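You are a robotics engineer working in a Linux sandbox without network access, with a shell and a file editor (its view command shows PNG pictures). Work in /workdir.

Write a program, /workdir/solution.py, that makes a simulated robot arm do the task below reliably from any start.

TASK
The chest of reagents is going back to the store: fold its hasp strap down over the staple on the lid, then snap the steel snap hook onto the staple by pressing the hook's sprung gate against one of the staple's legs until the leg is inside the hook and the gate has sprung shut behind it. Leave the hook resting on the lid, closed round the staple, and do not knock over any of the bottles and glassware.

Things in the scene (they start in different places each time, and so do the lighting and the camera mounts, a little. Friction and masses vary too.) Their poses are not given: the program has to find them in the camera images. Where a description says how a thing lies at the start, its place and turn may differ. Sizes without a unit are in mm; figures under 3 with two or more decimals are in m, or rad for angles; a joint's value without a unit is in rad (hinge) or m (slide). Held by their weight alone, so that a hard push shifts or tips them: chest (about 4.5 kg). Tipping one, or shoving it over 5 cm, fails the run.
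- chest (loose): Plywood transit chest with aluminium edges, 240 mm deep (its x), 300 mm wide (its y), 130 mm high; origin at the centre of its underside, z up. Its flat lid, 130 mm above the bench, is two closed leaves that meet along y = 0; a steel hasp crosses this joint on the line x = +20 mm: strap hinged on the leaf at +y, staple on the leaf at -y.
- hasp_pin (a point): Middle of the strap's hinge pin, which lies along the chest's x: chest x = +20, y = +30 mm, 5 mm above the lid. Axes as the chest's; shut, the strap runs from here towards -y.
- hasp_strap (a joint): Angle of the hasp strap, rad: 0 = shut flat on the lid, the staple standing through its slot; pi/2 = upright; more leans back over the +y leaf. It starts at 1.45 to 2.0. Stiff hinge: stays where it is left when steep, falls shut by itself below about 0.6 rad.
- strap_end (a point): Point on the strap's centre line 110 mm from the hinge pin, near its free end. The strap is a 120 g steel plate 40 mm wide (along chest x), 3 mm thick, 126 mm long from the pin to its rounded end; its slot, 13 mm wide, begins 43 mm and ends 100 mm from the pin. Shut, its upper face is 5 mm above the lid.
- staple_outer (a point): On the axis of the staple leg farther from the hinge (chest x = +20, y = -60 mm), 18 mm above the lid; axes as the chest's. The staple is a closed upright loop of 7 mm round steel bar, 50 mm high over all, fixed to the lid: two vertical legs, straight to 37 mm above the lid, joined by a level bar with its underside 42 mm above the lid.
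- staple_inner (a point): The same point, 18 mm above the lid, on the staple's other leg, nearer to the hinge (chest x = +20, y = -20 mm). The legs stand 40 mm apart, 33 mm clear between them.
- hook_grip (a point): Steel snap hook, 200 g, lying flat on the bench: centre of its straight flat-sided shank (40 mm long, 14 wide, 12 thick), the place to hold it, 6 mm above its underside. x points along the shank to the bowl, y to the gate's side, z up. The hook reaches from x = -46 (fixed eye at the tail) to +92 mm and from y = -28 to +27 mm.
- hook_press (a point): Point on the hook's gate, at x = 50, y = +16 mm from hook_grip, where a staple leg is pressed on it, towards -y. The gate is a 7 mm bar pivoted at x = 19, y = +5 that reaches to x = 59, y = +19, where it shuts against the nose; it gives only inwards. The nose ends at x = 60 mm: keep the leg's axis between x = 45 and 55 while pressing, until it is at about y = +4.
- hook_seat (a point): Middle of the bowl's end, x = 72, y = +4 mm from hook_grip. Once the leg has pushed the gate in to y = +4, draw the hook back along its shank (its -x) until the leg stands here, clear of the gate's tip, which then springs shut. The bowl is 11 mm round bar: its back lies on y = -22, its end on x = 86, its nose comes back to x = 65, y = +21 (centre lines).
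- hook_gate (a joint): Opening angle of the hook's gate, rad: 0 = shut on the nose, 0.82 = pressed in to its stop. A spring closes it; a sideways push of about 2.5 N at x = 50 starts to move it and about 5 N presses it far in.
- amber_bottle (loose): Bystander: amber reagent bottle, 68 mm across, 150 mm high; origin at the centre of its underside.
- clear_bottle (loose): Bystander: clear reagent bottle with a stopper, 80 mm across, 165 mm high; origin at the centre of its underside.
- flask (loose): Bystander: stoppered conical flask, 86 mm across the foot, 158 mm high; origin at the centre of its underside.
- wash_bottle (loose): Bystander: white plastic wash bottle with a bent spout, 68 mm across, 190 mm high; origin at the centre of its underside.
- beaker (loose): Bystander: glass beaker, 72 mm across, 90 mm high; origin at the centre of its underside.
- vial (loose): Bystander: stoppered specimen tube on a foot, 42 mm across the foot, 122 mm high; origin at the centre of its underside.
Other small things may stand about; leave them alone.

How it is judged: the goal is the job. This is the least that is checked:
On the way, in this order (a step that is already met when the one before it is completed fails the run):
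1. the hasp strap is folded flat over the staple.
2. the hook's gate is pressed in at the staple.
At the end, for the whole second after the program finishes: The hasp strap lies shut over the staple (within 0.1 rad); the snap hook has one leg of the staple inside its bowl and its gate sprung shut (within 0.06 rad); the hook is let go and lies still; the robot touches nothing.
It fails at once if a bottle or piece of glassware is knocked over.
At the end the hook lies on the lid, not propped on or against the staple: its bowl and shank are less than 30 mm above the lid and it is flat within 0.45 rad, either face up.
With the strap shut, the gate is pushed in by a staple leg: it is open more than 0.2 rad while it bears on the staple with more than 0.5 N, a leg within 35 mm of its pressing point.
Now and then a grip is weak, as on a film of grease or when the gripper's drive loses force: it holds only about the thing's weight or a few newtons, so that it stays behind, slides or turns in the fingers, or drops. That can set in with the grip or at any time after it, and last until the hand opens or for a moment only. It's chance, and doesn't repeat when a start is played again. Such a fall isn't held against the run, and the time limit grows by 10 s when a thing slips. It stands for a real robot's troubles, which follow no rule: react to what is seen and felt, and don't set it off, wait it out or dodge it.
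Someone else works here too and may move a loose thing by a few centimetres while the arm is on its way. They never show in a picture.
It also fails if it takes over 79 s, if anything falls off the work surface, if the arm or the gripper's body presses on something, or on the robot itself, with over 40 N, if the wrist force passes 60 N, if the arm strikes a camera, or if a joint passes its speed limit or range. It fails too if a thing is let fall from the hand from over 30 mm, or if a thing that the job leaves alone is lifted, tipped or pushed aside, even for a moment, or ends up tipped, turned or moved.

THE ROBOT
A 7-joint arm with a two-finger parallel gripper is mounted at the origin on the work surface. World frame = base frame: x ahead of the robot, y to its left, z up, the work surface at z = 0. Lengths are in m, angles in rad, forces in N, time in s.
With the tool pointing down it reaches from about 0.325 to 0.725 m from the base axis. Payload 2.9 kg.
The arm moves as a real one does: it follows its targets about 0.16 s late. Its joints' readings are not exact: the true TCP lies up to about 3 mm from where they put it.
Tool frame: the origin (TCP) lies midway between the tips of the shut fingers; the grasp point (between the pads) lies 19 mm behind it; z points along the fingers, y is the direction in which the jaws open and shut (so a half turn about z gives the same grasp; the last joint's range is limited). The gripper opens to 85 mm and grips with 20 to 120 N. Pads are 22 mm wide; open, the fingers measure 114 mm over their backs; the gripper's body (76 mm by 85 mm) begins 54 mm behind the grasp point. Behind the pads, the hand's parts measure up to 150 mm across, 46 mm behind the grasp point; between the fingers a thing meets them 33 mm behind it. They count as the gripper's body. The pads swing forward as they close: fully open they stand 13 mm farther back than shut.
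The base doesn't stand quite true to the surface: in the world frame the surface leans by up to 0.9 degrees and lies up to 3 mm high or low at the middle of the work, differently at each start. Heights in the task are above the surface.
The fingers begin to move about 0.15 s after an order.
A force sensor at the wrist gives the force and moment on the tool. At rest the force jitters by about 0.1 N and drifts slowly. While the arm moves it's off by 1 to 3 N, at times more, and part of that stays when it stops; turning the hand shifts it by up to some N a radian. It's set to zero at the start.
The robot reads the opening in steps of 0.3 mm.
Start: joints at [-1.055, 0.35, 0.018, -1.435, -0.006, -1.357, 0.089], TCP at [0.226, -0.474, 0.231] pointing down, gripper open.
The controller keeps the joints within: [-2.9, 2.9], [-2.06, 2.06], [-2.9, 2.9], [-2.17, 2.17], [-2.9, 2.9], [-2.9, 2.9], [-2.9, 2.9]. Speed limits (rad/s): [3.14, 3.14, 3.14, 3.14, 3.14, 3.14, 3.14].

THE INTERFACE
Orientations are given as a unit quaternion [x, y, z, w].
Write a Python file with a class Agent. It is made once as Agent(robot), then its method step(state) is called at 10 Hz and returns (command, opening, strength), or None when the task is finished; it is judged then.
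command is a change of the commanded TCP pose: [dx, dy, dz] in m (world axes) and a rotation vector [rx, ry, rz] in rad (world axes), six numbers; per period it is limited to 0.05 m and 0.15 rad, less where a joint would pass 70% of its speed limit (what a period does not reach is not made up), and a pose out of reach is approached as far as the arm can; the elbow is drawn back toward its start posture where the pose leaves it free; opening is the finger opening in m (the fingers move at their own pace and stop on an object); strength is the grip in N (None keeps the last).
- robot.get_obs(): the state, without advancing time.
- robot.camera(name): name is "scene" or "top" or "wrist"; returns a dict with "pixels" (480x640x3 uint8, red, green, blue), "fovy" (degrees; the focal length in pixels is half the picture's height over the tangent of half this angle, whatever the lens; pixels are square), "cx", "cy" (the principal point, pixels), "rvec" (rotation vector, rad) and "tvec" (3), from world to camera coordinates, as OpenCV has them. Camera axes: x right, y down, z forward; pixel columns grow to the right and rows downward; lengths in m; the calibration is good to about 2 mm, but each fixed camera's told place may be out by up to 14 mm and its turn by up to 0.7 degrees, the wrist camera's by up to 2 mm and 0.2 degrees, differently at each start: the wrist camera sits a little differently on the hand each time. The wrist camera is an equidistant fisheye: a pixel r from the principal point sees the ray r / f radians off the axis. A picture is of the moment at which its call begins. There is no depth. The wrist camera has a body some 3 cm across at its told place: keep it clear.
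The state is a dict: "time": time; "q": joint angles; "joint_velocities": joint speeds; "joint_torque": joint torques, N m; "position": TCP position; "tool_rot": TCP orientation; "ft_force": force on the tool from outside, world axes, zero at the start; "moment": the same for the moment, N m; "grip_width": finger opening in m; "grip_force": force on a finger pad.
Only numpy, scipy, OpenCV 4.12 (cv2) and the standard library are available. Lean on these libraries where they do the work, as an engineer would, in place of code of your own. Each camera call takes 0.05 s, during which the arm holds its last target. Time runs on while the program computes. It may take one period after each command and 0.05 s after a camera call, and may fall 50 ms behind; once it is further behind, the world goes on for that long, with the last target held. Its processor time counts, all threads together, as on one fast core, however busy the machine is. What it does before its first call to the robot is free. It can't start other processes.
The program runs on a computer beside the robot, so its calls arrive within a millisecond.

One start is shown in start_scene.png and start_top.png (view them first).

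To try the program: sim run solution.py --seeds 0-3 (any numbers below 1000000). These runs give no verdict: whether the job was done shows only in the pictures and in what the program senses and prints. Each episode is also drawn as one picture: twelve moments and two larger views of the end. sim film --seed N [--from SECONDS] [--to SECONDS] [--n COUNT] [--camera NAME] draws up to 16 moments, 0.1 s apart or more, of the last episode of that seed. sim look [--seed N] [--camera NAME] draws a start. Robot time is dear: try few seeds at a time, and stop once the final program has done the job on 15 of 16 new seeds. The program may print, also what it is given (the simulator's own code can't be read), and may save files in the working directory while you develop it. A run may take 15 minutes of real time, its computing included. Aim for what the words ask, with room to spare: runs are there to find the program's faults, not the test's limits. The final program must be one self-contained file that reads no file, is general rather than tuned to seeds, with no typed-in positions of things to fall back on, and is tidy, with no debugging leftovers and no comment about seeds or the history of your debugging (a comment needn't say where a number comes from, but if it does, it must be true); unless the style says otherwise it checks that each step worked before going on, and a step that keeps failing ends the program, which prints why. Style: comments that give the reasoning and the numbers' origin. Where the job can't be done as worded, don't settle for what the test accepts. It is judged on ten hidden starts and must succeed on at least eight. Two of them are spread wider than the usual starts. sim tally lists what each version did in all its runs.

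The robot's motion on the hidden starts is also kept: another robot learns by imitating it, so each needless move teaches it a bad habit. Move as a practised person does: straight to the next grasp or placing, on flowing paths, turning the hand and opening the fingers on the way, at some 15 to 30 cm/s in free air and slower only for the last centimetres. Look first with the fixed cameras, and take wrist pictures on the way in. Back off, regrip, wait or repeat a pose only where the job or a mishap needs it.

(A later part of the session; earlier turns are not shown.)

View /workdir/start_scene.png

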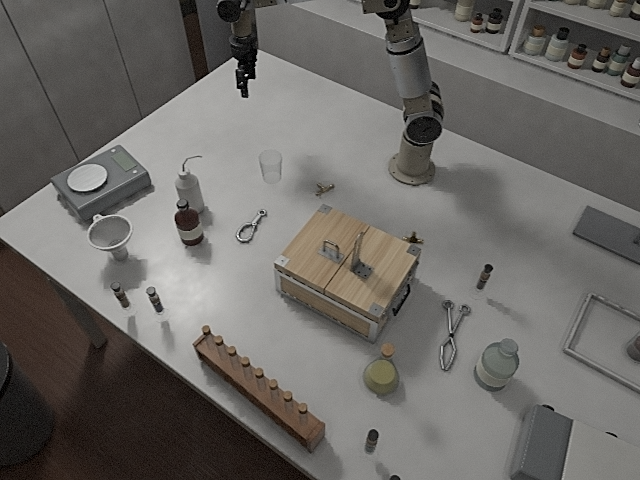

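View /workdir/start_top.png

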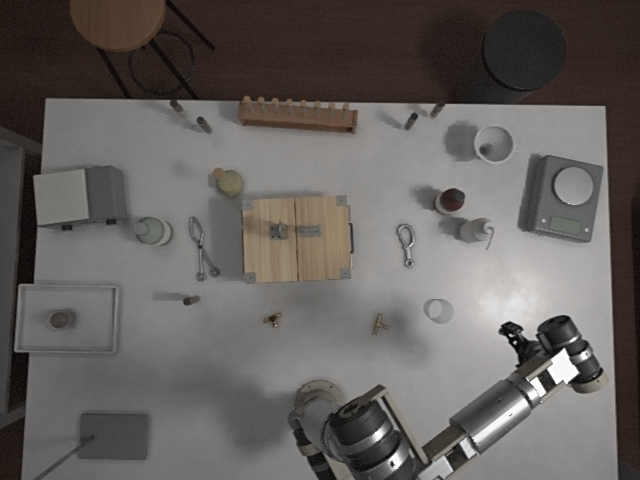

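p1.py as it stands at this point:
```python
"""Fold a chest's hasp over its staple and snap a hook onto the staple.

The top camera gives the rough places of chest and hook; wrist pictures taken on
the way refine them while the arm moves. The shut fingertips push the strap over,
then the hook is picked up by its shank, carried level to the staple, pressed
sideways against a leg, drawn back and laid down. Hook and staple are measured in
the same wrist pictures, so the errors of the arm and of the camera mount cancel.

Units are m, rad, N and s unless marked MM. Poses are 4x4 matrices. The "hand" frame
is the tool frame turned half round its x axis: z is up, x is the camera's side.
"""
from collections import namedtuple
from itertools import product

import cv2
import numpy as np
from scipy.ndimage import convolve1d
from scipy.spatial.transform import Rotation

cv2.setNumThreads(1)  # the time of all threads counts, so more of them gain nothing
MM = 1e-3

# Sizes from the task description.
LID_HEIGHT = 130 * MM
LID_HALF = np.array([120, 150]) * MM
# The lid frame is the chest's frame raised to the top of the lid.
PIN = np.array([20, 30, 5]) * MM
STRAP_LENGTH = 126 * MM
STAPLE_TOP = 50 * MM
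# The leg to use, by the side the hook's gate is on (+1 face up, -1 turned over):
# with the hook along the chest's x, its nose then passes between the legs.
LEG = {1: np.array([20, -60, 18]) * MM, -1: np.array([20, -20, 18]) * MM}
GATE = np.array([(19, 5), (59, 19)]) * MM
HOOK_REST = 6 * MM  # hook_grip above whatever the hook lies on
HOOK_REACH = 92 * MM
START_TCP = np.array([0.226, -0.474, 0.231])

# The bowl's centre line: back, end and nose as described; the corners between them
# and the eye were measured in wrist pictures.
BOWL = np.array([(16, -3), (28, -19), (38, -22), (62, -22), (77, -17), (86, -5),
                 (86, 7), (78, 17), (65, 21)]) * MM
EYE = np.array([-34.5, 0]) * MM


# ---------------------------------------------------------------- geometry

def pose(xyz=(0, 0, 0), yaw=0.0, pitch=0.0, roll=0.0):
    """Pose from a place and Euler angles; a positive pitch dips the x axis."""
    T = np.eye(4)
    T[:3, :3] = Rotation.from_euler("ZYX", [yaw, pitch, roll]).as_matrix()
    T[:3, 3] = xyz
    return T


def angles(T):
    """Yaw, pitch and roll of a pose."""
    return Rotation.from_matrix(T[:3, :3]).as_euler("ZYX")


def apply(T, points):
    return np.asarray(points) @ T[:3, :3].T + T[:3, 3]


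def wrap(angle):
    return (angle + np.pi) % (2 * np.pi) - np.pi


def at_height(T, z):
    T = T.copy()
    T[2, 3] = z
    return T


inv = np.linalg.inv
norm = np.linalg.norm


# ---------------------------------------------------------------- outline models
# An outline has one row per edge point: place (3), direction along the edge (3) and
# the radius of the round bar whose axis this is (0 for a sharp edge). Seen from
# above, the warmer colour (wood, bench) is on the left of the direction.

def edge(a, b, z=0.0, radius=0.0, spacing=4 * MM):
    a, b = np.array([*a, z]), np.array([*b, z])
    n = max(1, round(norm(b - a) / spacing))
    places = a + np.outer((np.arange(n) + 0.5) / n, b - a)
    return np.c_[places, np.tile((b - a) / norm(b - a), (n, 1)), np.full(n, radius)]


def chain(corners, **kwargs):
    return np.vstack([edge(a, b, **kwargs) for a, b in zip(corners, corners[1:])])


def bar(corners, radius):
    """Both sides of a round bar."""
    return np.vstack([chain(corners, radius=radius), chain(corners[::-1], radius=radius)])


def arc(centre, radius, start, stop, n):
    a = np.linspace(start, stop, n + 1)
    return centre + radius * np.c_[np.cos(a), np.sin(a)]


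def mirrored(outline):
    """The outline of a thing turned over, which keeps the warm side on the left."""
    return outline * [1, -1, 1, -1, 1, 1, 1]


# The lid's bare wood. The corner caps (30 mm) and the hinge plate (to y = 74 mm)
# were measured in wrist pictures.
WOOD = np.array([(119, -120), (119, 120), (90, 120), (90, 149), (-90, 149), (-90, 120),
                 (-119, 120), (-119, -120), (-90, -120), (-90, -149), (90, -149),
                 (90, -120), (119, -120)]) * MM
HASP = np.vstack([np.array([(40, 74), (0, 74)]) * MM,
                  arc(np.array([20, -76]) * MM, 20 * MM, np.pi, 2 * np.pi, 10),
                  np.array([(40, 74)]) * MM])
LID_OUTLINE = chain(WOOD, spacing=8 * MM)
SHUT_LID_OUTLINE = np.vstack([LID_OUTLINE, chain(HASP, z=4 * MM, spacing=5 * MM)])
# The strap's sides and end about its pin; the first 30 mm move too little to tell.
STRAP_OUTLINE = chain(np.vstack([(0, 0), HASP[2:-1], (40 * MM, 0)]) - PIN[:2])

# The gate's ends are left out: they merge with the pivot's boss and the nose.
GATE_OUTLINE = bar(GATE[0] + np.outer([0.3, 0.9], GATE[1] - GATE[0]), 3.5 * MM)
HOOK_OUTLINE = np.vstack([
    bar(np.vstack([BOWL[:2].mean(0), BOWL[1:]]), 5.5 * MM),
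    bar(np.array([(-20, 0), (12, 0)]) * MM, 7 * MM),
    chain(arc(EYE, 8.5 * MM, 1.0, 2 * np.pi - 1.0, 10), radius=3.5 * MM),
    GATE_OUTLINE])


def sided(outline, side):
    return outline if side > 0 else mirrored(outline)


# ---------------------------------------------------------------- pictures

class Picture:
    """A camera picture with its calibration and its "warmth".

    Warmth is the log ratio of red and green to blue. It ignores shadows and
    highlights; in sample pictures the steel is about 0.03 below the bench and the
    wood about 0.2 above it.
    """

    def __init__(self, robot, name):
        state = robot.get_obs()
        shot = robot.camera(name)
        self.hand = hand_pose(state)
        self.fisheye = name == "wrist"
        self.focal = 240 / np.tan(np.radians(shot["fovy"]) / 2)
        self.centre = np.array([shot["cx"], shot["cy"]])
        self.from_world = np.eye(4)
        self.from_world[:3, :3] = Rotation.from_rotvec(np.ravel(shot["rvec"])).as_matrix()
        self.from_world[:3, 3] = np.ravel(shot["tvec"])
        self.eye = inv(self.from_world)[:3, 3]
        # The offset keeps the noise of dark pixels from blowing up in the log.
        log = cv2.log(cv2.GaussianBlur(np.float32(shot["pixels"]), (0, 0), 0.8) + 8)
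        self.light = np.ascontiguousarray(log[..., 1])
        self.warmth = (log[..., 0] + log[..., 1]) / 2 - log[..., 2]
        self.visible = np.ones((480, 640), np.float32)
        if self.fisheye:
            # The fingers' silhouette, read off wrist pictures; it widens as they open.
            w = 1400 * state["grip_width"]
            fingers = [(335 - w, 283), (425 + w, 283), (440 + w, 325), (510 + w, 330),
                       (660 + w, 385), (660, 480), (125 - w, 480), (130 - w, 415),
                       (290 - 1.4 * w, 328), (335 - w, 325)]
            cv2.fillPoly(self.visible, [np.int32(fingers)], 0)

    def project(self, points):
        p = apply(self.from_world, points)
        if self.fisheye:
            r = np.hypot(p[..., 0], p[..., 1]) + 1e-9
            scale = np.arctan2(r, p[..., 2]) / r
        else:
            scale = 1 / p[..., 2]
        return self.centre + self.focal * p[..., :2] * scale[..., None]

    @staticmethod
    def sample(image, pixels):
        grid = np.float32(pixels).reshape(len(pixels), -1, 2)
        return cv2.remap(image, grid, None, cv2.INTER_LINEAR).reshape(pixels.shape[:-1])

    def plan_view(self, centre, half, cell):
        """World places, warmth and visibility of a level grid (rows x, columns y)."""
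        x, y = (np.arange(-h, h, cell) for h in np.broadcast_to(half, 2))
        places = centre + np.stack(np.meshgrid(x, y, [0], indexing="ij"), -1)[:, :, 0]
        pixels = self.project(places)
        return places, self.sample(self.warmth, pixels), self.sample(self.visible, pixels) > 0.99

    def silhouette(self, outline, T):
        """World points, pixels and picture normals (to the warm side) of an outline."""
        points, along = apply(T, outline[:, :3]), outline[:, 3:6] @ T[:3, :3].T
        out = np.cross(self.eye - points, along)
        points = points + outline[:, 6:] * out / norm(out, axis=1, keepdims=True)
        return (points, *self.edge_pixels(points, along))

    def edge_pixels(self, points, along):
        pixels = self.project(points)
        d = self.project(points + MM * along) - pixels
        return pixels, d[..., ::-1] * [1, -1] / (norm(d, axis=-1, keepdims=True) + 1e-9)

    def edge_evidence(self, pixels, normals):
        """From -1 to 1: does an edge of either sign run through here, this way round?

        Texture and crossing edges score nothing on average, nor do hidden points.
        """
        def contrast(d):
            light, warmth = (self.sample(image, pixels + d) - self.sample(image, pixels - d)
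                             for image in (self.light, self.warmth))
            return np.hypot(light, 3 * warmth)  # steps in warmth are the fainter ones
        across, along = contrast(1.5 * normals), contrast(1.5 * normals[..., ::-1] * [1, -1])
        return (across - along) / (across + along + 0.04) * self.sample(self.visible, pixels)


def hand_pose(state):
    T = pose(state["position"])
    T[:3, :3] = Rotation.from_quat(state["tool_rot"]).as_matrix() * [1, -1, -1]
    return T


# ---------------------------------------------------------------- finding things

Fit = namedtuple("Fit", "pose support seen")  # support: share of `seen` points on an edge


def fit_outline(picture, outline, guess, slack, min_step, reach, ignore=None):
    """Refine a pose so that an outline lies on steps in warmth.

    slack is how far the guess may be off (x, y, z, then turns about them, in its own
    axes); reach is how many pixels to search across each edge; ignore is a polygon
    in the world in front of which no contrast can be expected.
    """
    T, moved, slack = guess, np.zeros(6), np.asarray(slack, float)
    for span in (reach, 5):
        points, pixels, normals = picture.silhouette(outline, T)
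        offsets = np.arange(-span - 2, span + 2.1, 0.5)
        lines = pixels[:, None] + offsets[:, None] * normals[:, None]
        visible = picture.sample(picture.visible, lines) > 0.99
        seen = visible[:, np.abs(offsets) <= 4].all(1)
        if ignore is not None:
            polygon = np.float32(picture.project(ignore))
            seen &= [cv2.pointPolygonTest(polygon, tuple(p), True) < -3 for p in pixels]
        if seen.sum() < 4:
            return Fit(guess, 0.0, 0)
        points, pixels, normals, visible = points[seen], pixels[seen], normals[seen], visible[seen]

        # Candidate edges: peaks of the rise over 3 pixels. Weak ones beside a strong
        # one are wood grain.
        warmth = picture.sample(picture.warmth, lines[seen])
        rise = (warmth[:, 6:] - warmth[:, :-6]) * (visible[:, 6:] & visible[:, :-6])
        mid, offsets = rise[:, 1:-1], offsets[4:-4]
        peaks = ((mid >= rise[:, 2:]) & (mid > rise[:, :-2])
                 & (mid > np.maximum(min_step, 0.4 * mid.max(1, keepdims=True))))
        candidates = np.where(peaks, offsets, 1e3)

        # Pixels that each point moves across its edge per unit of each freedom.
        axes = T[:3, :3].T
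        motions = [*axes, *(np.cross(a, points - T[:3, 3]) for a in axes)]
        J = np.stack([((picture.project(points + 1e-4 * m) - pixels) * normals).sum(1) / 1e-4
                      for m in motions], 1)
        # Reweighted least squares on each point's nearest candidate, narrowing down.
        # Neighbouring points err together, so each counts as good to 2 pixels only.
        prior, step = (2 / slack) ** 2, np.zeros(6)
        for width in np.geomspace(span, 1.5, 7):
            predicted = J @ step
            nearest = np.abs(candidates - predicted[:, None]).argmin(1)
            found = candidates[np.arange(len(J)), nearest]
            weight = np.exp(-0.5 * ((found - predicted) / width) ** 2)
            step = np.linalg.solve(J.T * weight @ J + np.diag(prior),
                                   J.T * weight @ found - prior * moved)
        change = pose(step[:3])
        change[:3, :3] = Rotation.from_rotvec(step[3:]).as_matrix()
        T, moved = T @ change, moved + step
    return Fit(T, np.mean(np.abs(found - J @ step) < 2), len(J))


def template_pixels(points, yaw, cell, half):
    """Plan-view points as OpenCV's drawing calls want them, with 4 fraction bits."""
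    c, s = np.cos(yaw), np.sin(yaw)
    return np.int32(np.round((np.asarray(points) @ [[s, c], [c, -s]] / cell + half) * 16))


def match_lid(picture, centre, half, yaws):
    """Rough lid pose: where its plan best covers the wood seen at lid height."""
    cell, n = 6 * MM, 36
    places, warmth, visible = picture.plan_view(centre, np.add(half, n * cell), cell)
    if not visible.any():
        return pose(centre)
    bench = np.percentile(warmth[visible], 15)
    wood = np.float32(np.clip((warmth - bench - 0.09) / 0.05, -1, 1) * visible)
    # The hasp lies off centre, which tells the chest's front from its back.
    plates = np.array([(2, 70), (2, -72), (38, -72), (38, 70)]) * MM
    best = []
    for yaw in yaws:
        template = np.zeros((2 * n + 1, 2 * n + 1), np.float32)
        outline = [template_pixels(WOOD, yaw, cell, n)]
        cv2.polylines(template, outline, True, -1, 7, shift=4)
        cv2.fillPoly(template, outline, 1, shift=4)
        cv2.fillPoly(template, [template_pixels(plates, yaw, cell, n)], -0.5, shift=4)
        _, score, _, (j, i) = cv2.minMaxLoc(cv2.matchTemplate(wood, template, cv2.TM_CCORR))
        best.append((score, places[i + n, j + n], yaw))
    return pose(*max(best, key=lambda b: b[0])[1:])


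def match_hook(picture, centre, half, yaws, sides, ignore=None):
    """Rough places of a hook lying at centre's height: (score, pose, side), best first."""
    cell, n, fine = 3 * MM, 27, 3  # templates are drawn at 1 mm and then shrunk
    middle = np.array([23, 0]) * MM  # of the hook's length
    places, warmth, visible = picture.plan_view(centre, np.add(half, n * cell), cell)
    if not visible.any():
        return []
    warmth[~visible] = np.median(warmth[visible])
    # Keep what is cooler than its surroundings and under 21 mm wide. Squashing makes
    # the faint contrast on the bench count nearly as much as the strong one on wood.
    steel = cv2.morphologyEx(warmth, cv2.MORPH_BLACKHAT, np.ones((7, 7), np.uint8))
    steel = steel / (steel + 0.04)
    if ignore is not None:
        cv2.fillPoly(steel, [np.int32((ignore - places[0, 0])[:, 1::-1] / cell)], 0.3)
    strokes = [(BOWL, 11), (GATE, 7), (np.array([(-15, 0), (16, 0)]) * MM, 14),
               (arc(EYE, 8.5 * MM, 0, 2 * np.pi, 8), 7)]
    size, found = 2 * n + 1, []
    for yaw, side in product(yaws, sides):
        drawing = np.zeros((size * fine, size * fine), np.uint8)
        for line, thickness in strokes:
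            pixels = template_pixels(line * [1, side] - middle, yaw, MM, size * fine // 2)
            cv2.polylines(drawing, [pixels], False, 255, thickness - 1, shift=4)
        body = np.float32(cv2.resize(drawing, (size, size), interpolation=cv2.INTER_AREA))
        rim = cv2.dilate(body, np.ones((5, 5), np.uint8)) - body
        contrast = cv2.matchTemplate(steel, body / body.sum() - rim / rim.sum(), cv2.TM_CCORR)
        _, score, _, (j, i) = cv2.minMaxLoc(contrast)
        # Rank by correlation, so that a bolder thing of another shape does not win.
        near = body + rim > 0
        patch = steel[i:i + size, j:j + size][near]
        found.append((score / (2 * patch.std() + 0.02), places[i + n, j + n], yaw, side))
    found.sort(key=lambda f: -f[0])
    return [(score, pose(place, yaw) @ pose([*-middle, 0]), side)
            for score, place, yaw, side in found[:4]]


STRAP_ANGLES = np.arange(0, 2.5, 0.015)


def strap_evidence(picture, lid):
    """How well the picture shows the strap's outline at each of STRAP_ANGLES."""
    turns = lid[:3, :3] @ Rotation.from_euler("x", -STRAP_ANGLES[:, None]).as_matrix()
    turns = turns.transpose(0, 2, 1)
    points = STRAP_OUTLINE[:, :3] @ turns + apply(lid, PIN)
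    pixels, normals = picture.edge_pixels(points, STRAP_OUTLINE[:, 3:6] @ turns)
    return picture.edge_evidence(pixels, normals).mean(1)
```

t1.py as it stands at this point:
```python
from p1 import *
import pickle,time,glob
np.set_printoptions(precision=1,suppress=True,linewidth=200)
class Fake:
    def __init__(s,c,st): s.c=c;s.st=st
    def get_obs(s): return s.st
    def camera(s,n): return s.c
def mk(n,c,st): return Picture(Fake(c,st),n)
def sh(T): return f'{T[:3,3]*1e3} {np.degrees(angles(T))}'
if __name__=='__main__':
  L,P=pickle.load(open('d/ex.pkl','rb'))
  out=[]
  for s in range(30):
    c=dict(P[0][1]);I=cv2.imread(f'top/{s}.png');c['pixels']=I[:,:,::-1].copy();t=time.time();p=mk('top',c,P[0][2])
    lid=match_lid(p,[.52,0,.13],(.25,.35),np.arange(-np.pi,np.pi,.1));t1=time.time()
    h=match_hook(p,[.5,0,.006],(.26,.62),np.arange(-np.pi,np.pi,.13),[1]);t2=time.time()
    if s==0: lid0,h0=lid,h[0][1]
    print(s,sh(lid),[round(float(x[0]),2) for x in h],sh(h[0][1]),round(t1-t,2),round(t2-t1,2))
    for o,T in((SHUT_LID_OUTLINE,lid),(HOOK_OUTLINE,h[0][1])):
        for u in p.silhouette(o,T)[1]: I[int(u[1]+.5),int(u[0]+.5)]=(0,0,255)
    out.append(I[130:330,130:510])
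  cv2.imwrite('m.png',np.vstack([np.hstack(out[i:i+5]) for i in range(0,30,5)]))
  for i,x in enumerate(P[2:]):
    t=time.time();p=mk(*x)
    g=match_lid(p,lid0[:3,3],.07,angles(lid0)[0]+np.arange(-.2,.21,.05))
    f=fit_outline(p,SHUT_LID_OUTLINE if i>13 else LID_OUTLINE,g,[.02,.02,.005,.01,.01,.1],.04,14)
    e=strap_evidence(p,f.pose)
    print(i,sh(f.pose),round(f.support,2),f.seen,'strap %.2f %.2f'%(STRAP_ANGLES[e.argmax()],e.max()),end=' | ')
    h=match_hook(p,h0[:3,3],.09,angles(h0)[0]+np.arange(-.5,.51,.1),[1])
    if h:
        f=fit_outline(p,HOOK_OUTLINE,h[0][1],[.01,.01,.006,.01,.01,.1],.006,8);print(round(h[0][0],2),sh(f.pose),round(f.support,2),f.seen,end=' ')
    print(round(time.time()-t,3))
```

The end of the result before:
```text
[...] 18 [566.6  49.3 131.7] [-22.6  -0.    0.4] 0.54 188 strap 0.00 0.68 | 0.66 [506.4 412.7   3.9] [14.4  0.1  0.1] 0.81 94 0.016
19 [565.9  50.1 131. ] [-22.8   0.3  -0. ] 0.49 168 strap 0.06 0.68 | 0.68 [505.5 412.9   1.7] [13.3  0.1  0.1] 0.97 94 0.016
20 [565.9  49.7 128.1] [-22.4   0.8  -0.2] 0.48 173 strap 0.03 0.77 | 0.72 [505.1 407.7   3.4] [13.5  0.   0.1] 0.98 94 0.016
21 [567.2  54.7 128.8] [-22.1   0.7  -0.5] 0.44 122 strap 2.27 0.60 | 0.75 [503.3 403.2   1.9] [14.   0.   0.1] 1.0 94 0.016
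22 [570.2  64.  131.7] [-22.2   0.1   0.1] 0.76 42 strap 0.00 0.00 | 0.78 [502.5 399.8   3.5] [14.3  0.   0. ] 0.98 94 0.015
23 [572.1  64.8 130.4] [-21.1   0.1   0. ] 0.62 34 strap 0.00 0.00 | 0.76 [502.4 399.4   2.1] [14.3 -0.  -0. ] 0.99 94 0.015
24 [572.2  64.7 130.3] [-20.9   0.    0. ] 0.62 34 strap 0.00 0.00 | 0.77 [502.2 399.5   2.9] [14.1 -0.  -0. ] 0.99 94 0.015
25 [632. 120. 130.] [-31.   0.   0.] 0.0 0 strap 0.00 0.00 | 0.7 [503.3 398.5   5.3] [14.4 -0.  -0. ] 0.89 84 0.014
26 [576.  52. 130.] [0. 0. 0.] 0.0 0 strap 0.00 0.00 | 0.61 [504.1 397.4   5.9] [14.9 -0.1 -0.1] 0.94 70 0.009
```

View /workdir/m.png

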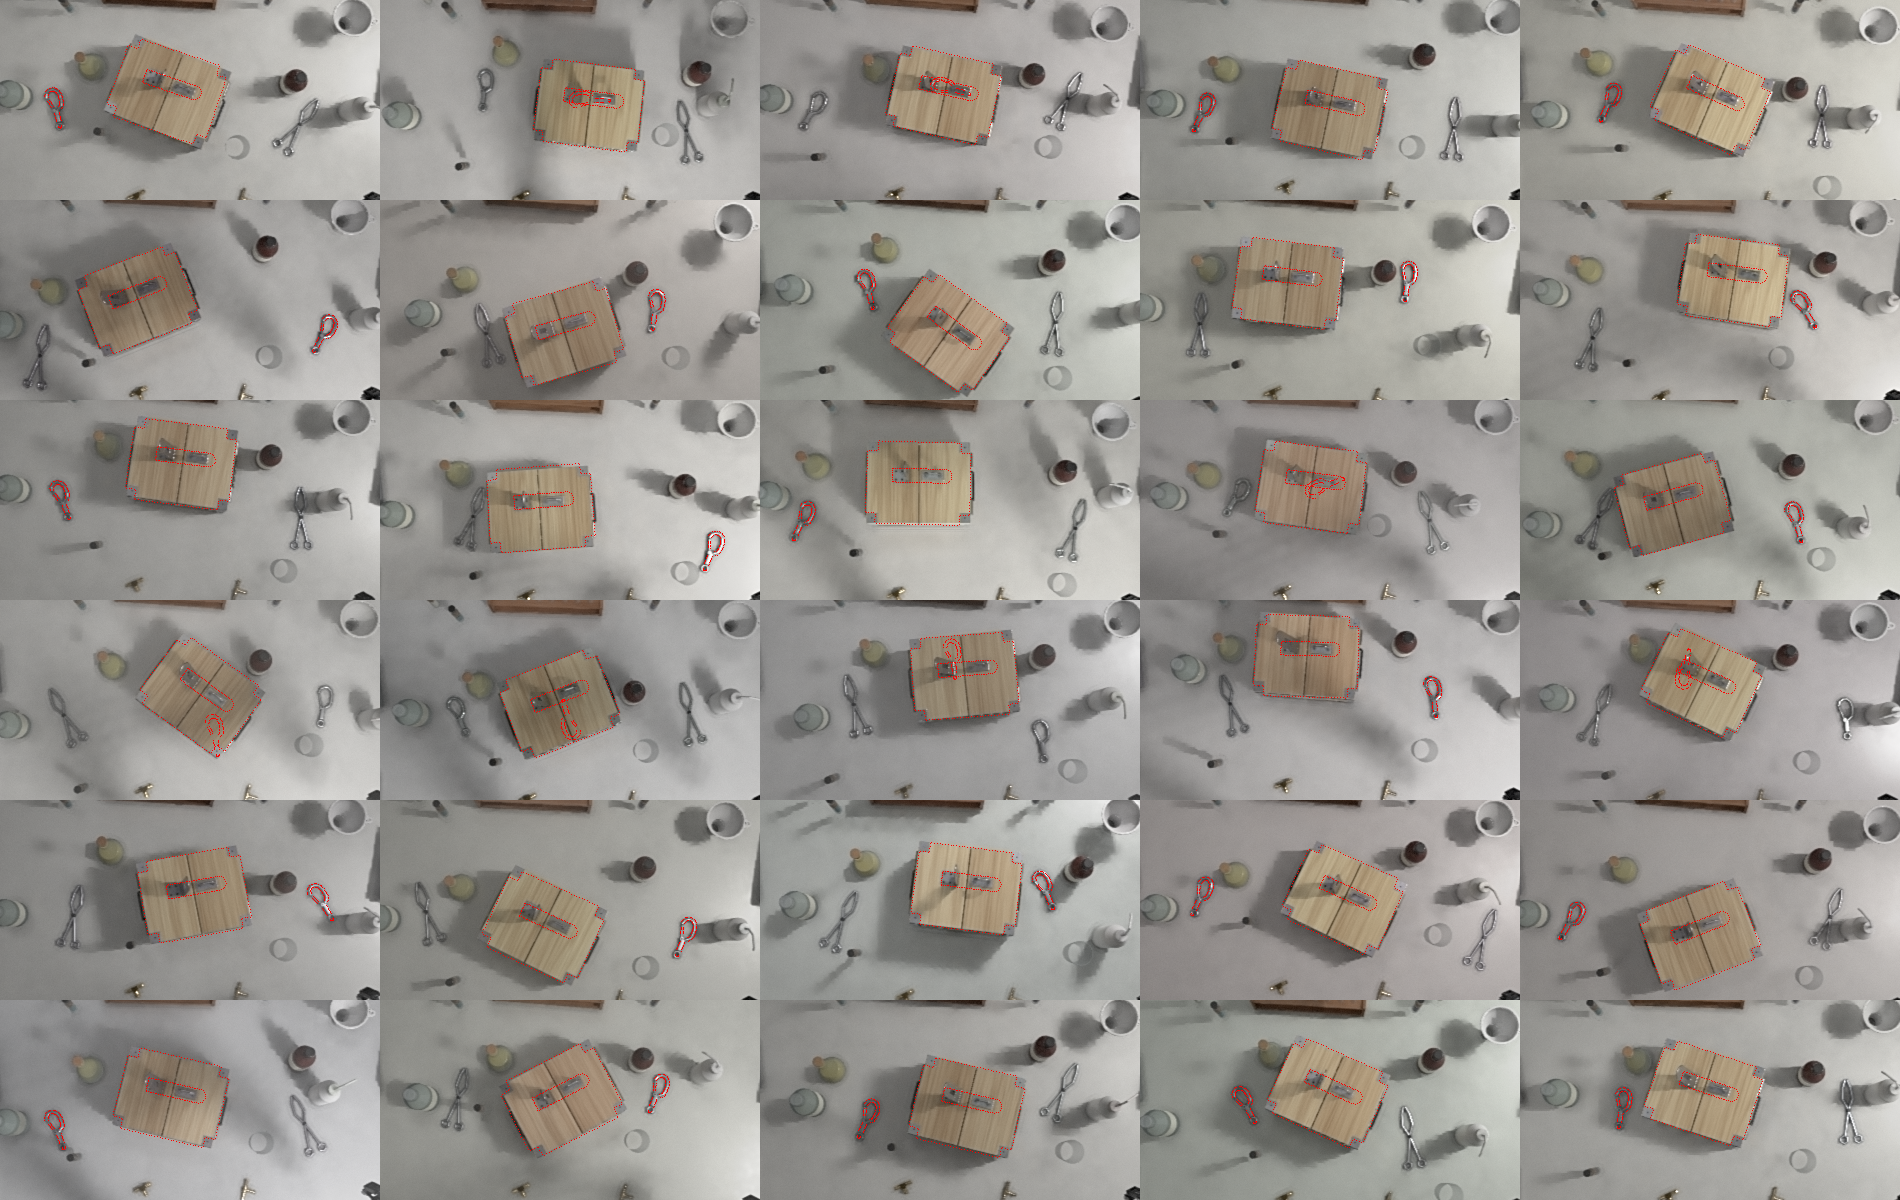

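```bash
cd /workdir; python3 - <<'E'
s=open('p1.py').read()
s=s.replace("chain(HASP, z=4","chain(HASP[::-1], z=4")
s=s.replace("""    steel = steel / (steel + 0.04)
""","""    if not picture.fisheye:
        # From afar the colour may be blurred away; the dark rims and glints remain.
        light = picture.sample(picture.light, picture.project(places))
        steel = 0.5 * steel + 0.06 * np.abs(light - cv2.medianBlur(np.uint8(light * 45), 21) / 45
                                            ).astype(np.float32)
    steel = steel / (steel + 0.04)
""")
s=s.replace("""        cv2.fillPoly(steel, [np.int32((ignore - places[0, 0])[:, 1::-1] / cell)], 0.3)
""","""        mask = cv2.fillPoly(np.zeros_like(picture.visible), [np.int32(picture.project(ignore))], 1)
        steel[picture.sample(mask, picture.project(places)) > 0] = 0.25
""")
open('p1.py','w').write(s)
s=open('t1.py').read()
s=s.replace(".13),[1]);t2",".13),[1],apply(lid,np.c_[WOOD*1.08,0*WOOD[:,0]]));t2")
open('t1.py','w').write(s)
E
OMP_NUM_THREADS=1 python3 t1.py | cut -c1-130
cat > ba.py <<'E'
from t1 import *
from scipy.optimize import least_squares
L,P=pickle.load(open('d/ex.pkl','rb'));obs=[]
g=pose([.566,.05,.131],np.radians(-22.3));out=[]
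for i,x in enumerate(P[2:]):
    if i not in (3,4,6,7,8,9,11,13,14,15,16,17,19,20,21): continue
    p=mk(*x);O=SHUT_LID_OUTLINE if i>13 else LID_OUTLINE
    f=fit_outline(p,O,g,[.02,.02,.005,.02,.02,.1],.04,14)
    pts,px,n=p.silhouette(O,f.pose);o=np.arange(-4,4.1,.25);ln=px[:,None]+o[:,None]*n[:,None]
    r=p.sample(p.warmth,ln+1.5*n[:,None])-p.sample(p.warmth,ln-1.5*n[:,None]);ok=(r.max(1)>.06)&(p.sample(p.visible,ln).min(1)>.99)
    d=o[r.argmax(1)];obs.append((p,np.where(ok)[0],(px+d[:,None]*n)[ok],n[ok]))
    I=x[1]['pixels'][:,:,::-1].copy()
    for a,b in zip(px[ok],(px+10*d[:,None]*n)[ok]): cv2.line(I,np.int32(a),np.int32(b),(0,0,255))
    out.append(I)
cv2.imwrite('m.png',np.vstack([np.hstack([out[k] for k in r]) for r in((0,2,4),(9,10,13))]))
f0=obs[0][0].focal;c0=obs[0][0].centre
def res(v):
    R_=[];T=g@pose(v[:3]/1e3,*v[3:6]/1e3);C=pose(v[6:9]/1e3,*v[9:12]/1e3)
    O=SHUT_LID_OUTLINE;X=O[:,:3].copy();k=len(LID_OUTLINE);nn=np.cross([0,0,1],O[:,3:6]);X[:k]-=nn[:k]*v[15]/1e3;X[k:]+=nn[k:]*v[16]/1e3
    for p,ix,u,n in obs:
        q=apply(C@p.from_world@T,X[ix]);r=np.hypot(q[:,0],q[:,1]);t=np.arctan2(r,q[:,2])
        w=c0+q[:,:2]*(f0*(1+v[12]/1e3)*t*(1+v[13]/1e3*t*t)/r)[:,None];R_.append(((w-u)*n).sum(1))
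    return np.r_[np.concatenate(R_),v*.05]
r=least_squares(res,np.zeros(17),loss='soft_l1',f_scale=.5);print(r.x,np.median(abs(r.fun)))
E
python3 ba.py
```

View /workdir/m.png

```text
0 [576.  52. 130.] [-19.6   0.    0. ] [0.48, 0.44, 0.41, 0.39] [514.7 403.6   6. ] [13.7  0.   0. ] 0.03 0.06
1 [534. -68. 130.] [-8.1  0.   0. ] [0.54, 0.52, 0.41, 0.41] [577.  256.5   6. ] [-1.2  0.   0. ] 0.03 0.06
2 [564.   4. 130.] [-13.8   0.    0. ] [0.47, 0.3, 0.29, 0.27] [514.3 435.9   6. ] [-31.   0.   0.] 0.03 0.06
3 [522. -14. 130.] [-13.8   0.    0. ] [0.5, 0.41, 0.34, 0.31] [506.9 400.2   6. ] [-23.6   0.    0. ] 0.03 0.06
4 [552. -14. 130.] [-25.3   0.    0. ] [0.53, 0.43, 0.42, 0.41] [533.9 316.2   6. ] [-23.6   0.    0. ] 0.03 0.06
5 [552. 136. 130.] [20.5  0.   0. ] [0.6, 0.53, 0.46, 0.44] [ 430.3 -413.1    6. ] [-31.   0.   0.] 0.03 0.06
6 [456.   4. 130.] [14.8  0.   0. ] [0.53, 0.51, 0.41, 0.37] [ 496.3 -271.5    6. ] [-8.7  0.   0. ] 0.03 0.06
7 [456.  -8. 130.] [-36.8   0.    0. ] [0.49, 0.41, 0.39, 0.38] [572.5 238.7   6. ] [21.1  0.   0. ] 0.03 0.06
8 [600. 106. 130.] [-8.1  0.   0. ] [0.51, 0.46, 0.4, 0.38] [ 589.3 -250.5    6. ] [-8.7  0.   0. ] 0.03 0.06
9 [606. -80. 130.] [-8.1  0.   0. ] [0.57, 0.53, 0.39, 0.36] [ 507.8 -319.     6. ] [28.6  0.   0. ] 0.03 0.06
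10 [654.  10. 130.] [-8.1  0.   0. ] [0.56, 0.49, 0.41, 0.33] [542.5 382.7   6. ] [21.1  0.   0. ] 0.03 0.06
11 [528.  70. 130.] [3.3 0.  0. ] [0.6, 0.48, 0.43, 0.32] [ 374.9 -433.8    6. ] [-23.6   0.    0. ] 0.03 0.06
12 [600.  76. 130.] [-2.4  0.   0. ] [0.44, 0.37, 0.37, 0.35] [ 469.9 -403.6    6. ] [-16.1   0.    0. ] 0.03 0.06
13 [588.  40. 130.] [-8.1  0.   0. ] [0.37, 0.34, 0.3, 0.3] [ 480.3 -329.3    6. ] [-157.7    0.     0. ] 0.03 0.06
14 [540.  94. 130.] [14.8  0.   0. ] [0.61, 0.55, 0.38, 0.36] [ 466.7 -286.4    6. ] [13.7  0.   0. ] 0.03 0.06
15 [564. -44. 130.] [-36.8   0.    0. ] [0.57, 0.52, 0.4, 0.39] [ 517.9 -421.6    6. ] [-16.1   0.    0. ] 0.03 0.06
16 [540.  16. 130.] [20.5  0.   0. ] [0.43, 0.41, 0.41, 0.37] [ 517.7 -385.4    6. ] [13.7  0.   0. ] 0.03 0.06
17 [618. -56. 130.] [3.3 0.  0. ] [0.63, 0.54, 0.43, 0.42] [ 403.1 -298.5    6. ] [6.2 0.  0. ] 0.03 0.06
18 [678.  52. 130.] [-2.4  0.   0. ] [0.61, 0.58, 0.42, 0.41] [ 544.  -334.5    6. ] [-1.2  0.   0. ] 0.03 0.06
19 [600.  10. 130.] [-25.3   0.    0. ] [0.45, 0.44, 0.3, 0.29] [ 475.  -430.5    6. ] [-1.2  0.   0. ] 0.03 0.06
20 [564. -26. 130.] [9.1 0.  0. ] [0.55, 0.5, 0.44, 0.4] [ 528.8 -436.     6. ] [28.6  0.   0. ] 0.03 0.06
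21 [474.  64. 130.] [-25.3   0.    0. ] [0.54, 0.44, 0.43, 0.38] [ 413.9 -352.8    6. ] [-23.6   0.    0. ] 0.03 0.06
22 [582. -62. 130.] [-8.1  0.   0. ] [0.53, 0.43, 0.42, 0.4] [ 560.5 -319.3    6. ] [21.1  0.   0. ] 0.03 0.06
23 [552. -50. 130.] [-25.3   0.    0. ] [0.53, 0.5, 0.38, 0.36] [554.9 406.2   6. ] [-23.6   0.    0. ] 0.03 0.06
24 [450.  16. 130.] [20.5  0.   0. ] [0.5, 0.5, 0.36, 0.36] [476.9 439.2   6. ] [-23.6   0.    0. ] 0.03 0.06
25 [558.  40. 130.] [-13.8   0.    0. ] [0.49, 0.43, 0.43, 0.42] [452.5 397.7   6. ] [21.1  0.   0. ] 0.03 0.06
26 [552.  10. 130.] [26.3  0.   0. ] [0.58, 0.49, 0.43, 0.41] [ 557.9 -274.8    6. ] [-23.6   0.    0. ] 0.03 0.06
27 [528. -62. 130.] [-13.8   0.    0. ] [0.45, 0.41, 0.41, 0.39] [478.9 256.4   6. ] [-16.1   0.    0. ] 0.03 0.06
28 [570.  -8. 130.] [-25.3   0.    0. ] [0.47, 0.37, 0.36, 0.35] [528.8 242.    6. ] [28.6  0.   0. ] 0.03 0.06
29 [570.   4. 130.] [-19.6   0.    0. ] [0.47, 0.43, 0.34, 0.3] [514.3 268.5   6. ] [-8.7  0.   0. ] 0.03 0.06
0 [571.2   3.9 129.8] [-22.3  -0.    0. ] 1.0 6 strap 0.00 0.00 | 0.21 [576.3 326.6  18.9] [44.  -0.1 -0. ] 0.45 51 0.02
1 [558.8  20.6 129.5] [-22.2   0.3   0.1] 0.73 56 strap 0.00 0.00 | 0.28 [535.2 422.9   6.8] [36.5  0.3 -0. ] 0.57 87 0.017
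2 [562.5  29.7 132.5] [-22.3   0.1  -0.1] 0.7 76 strap 0.22 0.12 | 0.26 [562.8 377.3   4.7] [-13.5  -0.   -0. ] 0.83 24 0.018
3 [568.8  49.6 131.8] [-22.4   0.5   0.9] 0.84 109 strap 1.19 0.35 | 0.5 [508.6 413.7   5.7] [16.  -0.   0.1] 0.6 78 0.018
4 [566.7  49.2 130.9] [-22.3   0.3   1.1] 0.86 132 strap 1.48 0.51 | 0.63 [507.  413.6   4.3] [14.   0.   0.1] 0.83 94 0.019
5 [566.3  49.5 130.8] [-22.4   0.1   0.9] 0.9 125 strap 1.47 0.46 | 0.68 [507.  411.7   6. ] [13.5  0.1  0.1] 0.95 94 0.018
6 [566.4  49.5 131. ] [-22.3   0.1   0.9] 0.92 125 strap 1.47 0.46 | 0.62 [505.5 412.8   4.4] [13.8  0.1  0. ] 0.78 94 0.018
7 [565.   50.3 129.5] [-22.2   0.    0.3] 0.94 124 strap 1.81 0.44 | 0.73 [505.6 410.3   3. ] [14.4  0.   0.1] 0.97 94 0.019
8 [564.5  51.4 129.5] [-22.2   0.3   0.1] 0.91 93 strap 1.40 0.55 | 0.65 [501.7 407.8   4.1] [13.4  0.   0.1] 1.0 84 0.019
9 [564.5  50.9 129.1] [-22.3   0.2   0.1] 0.92 87 strap 1.38 0.59 | 0.6 [501.3 409.    3.4] [13.4  0.   0.1] 0.96 77 0.018
10 [565.2  51.  130.1] [-22.3   0.3  -0. ] 0.95 88 strap 1.40 0.30 | 0.65 [502.2 410.3   3.3] [14.   0.1  0.1] 0.92 90 0.019
11 [565.7  50.9 130.7] [-22.3   0.2  -0.1] 0.96 89 strap 1.24 0.23 | 0.69 [503.  413.7   1.4] [13.8  0.1  0.1] 0.93 94 0.02
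12 [566.2  50.8 131.8] [-22.4   0.1  -0.1] 0.93 90 strap 0.82 0.34 | 0.65 [504.6 412.7   3.1] [15.2  0.1  0.1] 0.85 94 0.019
13 [566.3  50.6 132.1] [-22.4  -0.   -0. ] 0.96 90 strap 0.63 0.38 | 0.64 [504.2 412.2   4. ] [14.7  0.1  0.1] 0.81 94 0.019
14 [566.3  48.2 130.6] [-22.5   0.8   0.8] 0.92 158 strap 0.00 0.56 | 0.65 [505.  413.9   2.5] [16.1  0.1  0.1] 0.84 94 0.02
15 [566.6  48.1 130.3] [-22.5   0.8   0.8] 0.95 188 strap 0.00 0.73 | 0.67 [505.7 414.2   2.2] [14.1  0.1  0.1] 0.95 94 0.019
16 [567.1  46.5 130.3] [-22.6   0.7   0.7] 0.96 127 strap 0.00 0.77 | 0.25 [409.6 381.4   8. ] [-4.4 -0.   0.1] 0.32 94 0.018
17 [567.2  48.  130.4] [-22.4   0.6   1.2] 0.94 192 strap 0.00 0.75 | 0.64 [506.6 413.8   3.4] [14.3  0.1  0. ] 0.83 94 0.019
18 [567.2  48.1 130.4] [-22.4   0.6   1.1] 0.94 188 strap 0.00 0.73 | 0.66 [506.4 412.7   3.9] [14.4  0.1  0.1] 0.81 94 0.019
19 [566.4  48.2 130.8] [-22.6   0.5   0.8] 0.95 167 strap 0.00 0.71 | 0.68 [505.5 412.9   1.7] [13.3  0.1  0.1] 0.97 94 0.019
20 [565.5  48.8 129.1] [-22.5   0.7   0.4] 0.91 173 strap 0.03 0.77 | 0.72 [505.1 407.7   3.4] [13.5  0.   0.1] 0.98 94 0.02
21 [566.8  54.7 128.2] [-22.2   0.4  -0.3] 0.75 123 strap 2.27 0.55 | 0.75 [503.3 403.2   1.9] [14.   0.   0.1] 1.0 94 0.019
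22 [570.2  64.  131.7] [-22.2   0.1   0.1] 0.76 42 strap 0.00 0.00 | 0.78 [502.5 399.8   3.5] [14.3  0.   0. ] 0.98 94 0.019
23 [572.1  64.8 130.4] [-21.1   0.1   0. ] 0.62 34 strap 0.00 0.00 | 0.76 [502.4 399.4   2.1] [14.3 -0.  -0. ] 0.99 94 0.019
24 [572.2  64.7 130.3] [-20.9   0.    0. ] 0.62 34 strap 0.00 0.00 | 0.77 [502.2 399.5   2.9] [14.1 -0.  -0. ] 0.99 94 0.019
25 [632. 120. 130.] [-31.   0.   0.] 0.0 0 strap 0.00 0.00 | 0.7 [503.3 398.5   5.3] [14.4 -0.  -0. ] 0.89 84 0.017
26 [576.  52. 130.] [0. 0. 0.] 0.0 0 strap 0.00 0.00 | 0.61 [504.1 397.4   5.9] [14.9 -0.1 -0.1] 0.94 70 0.012
[ -7.8   1.1 -33.1  10.9   1.2  -0.6   7.4  -2.1 -31.4   8.7 -16.3  -9.5  14.3  -5.9   0.   -1.1  -0. ] 0.5567021654770399
```

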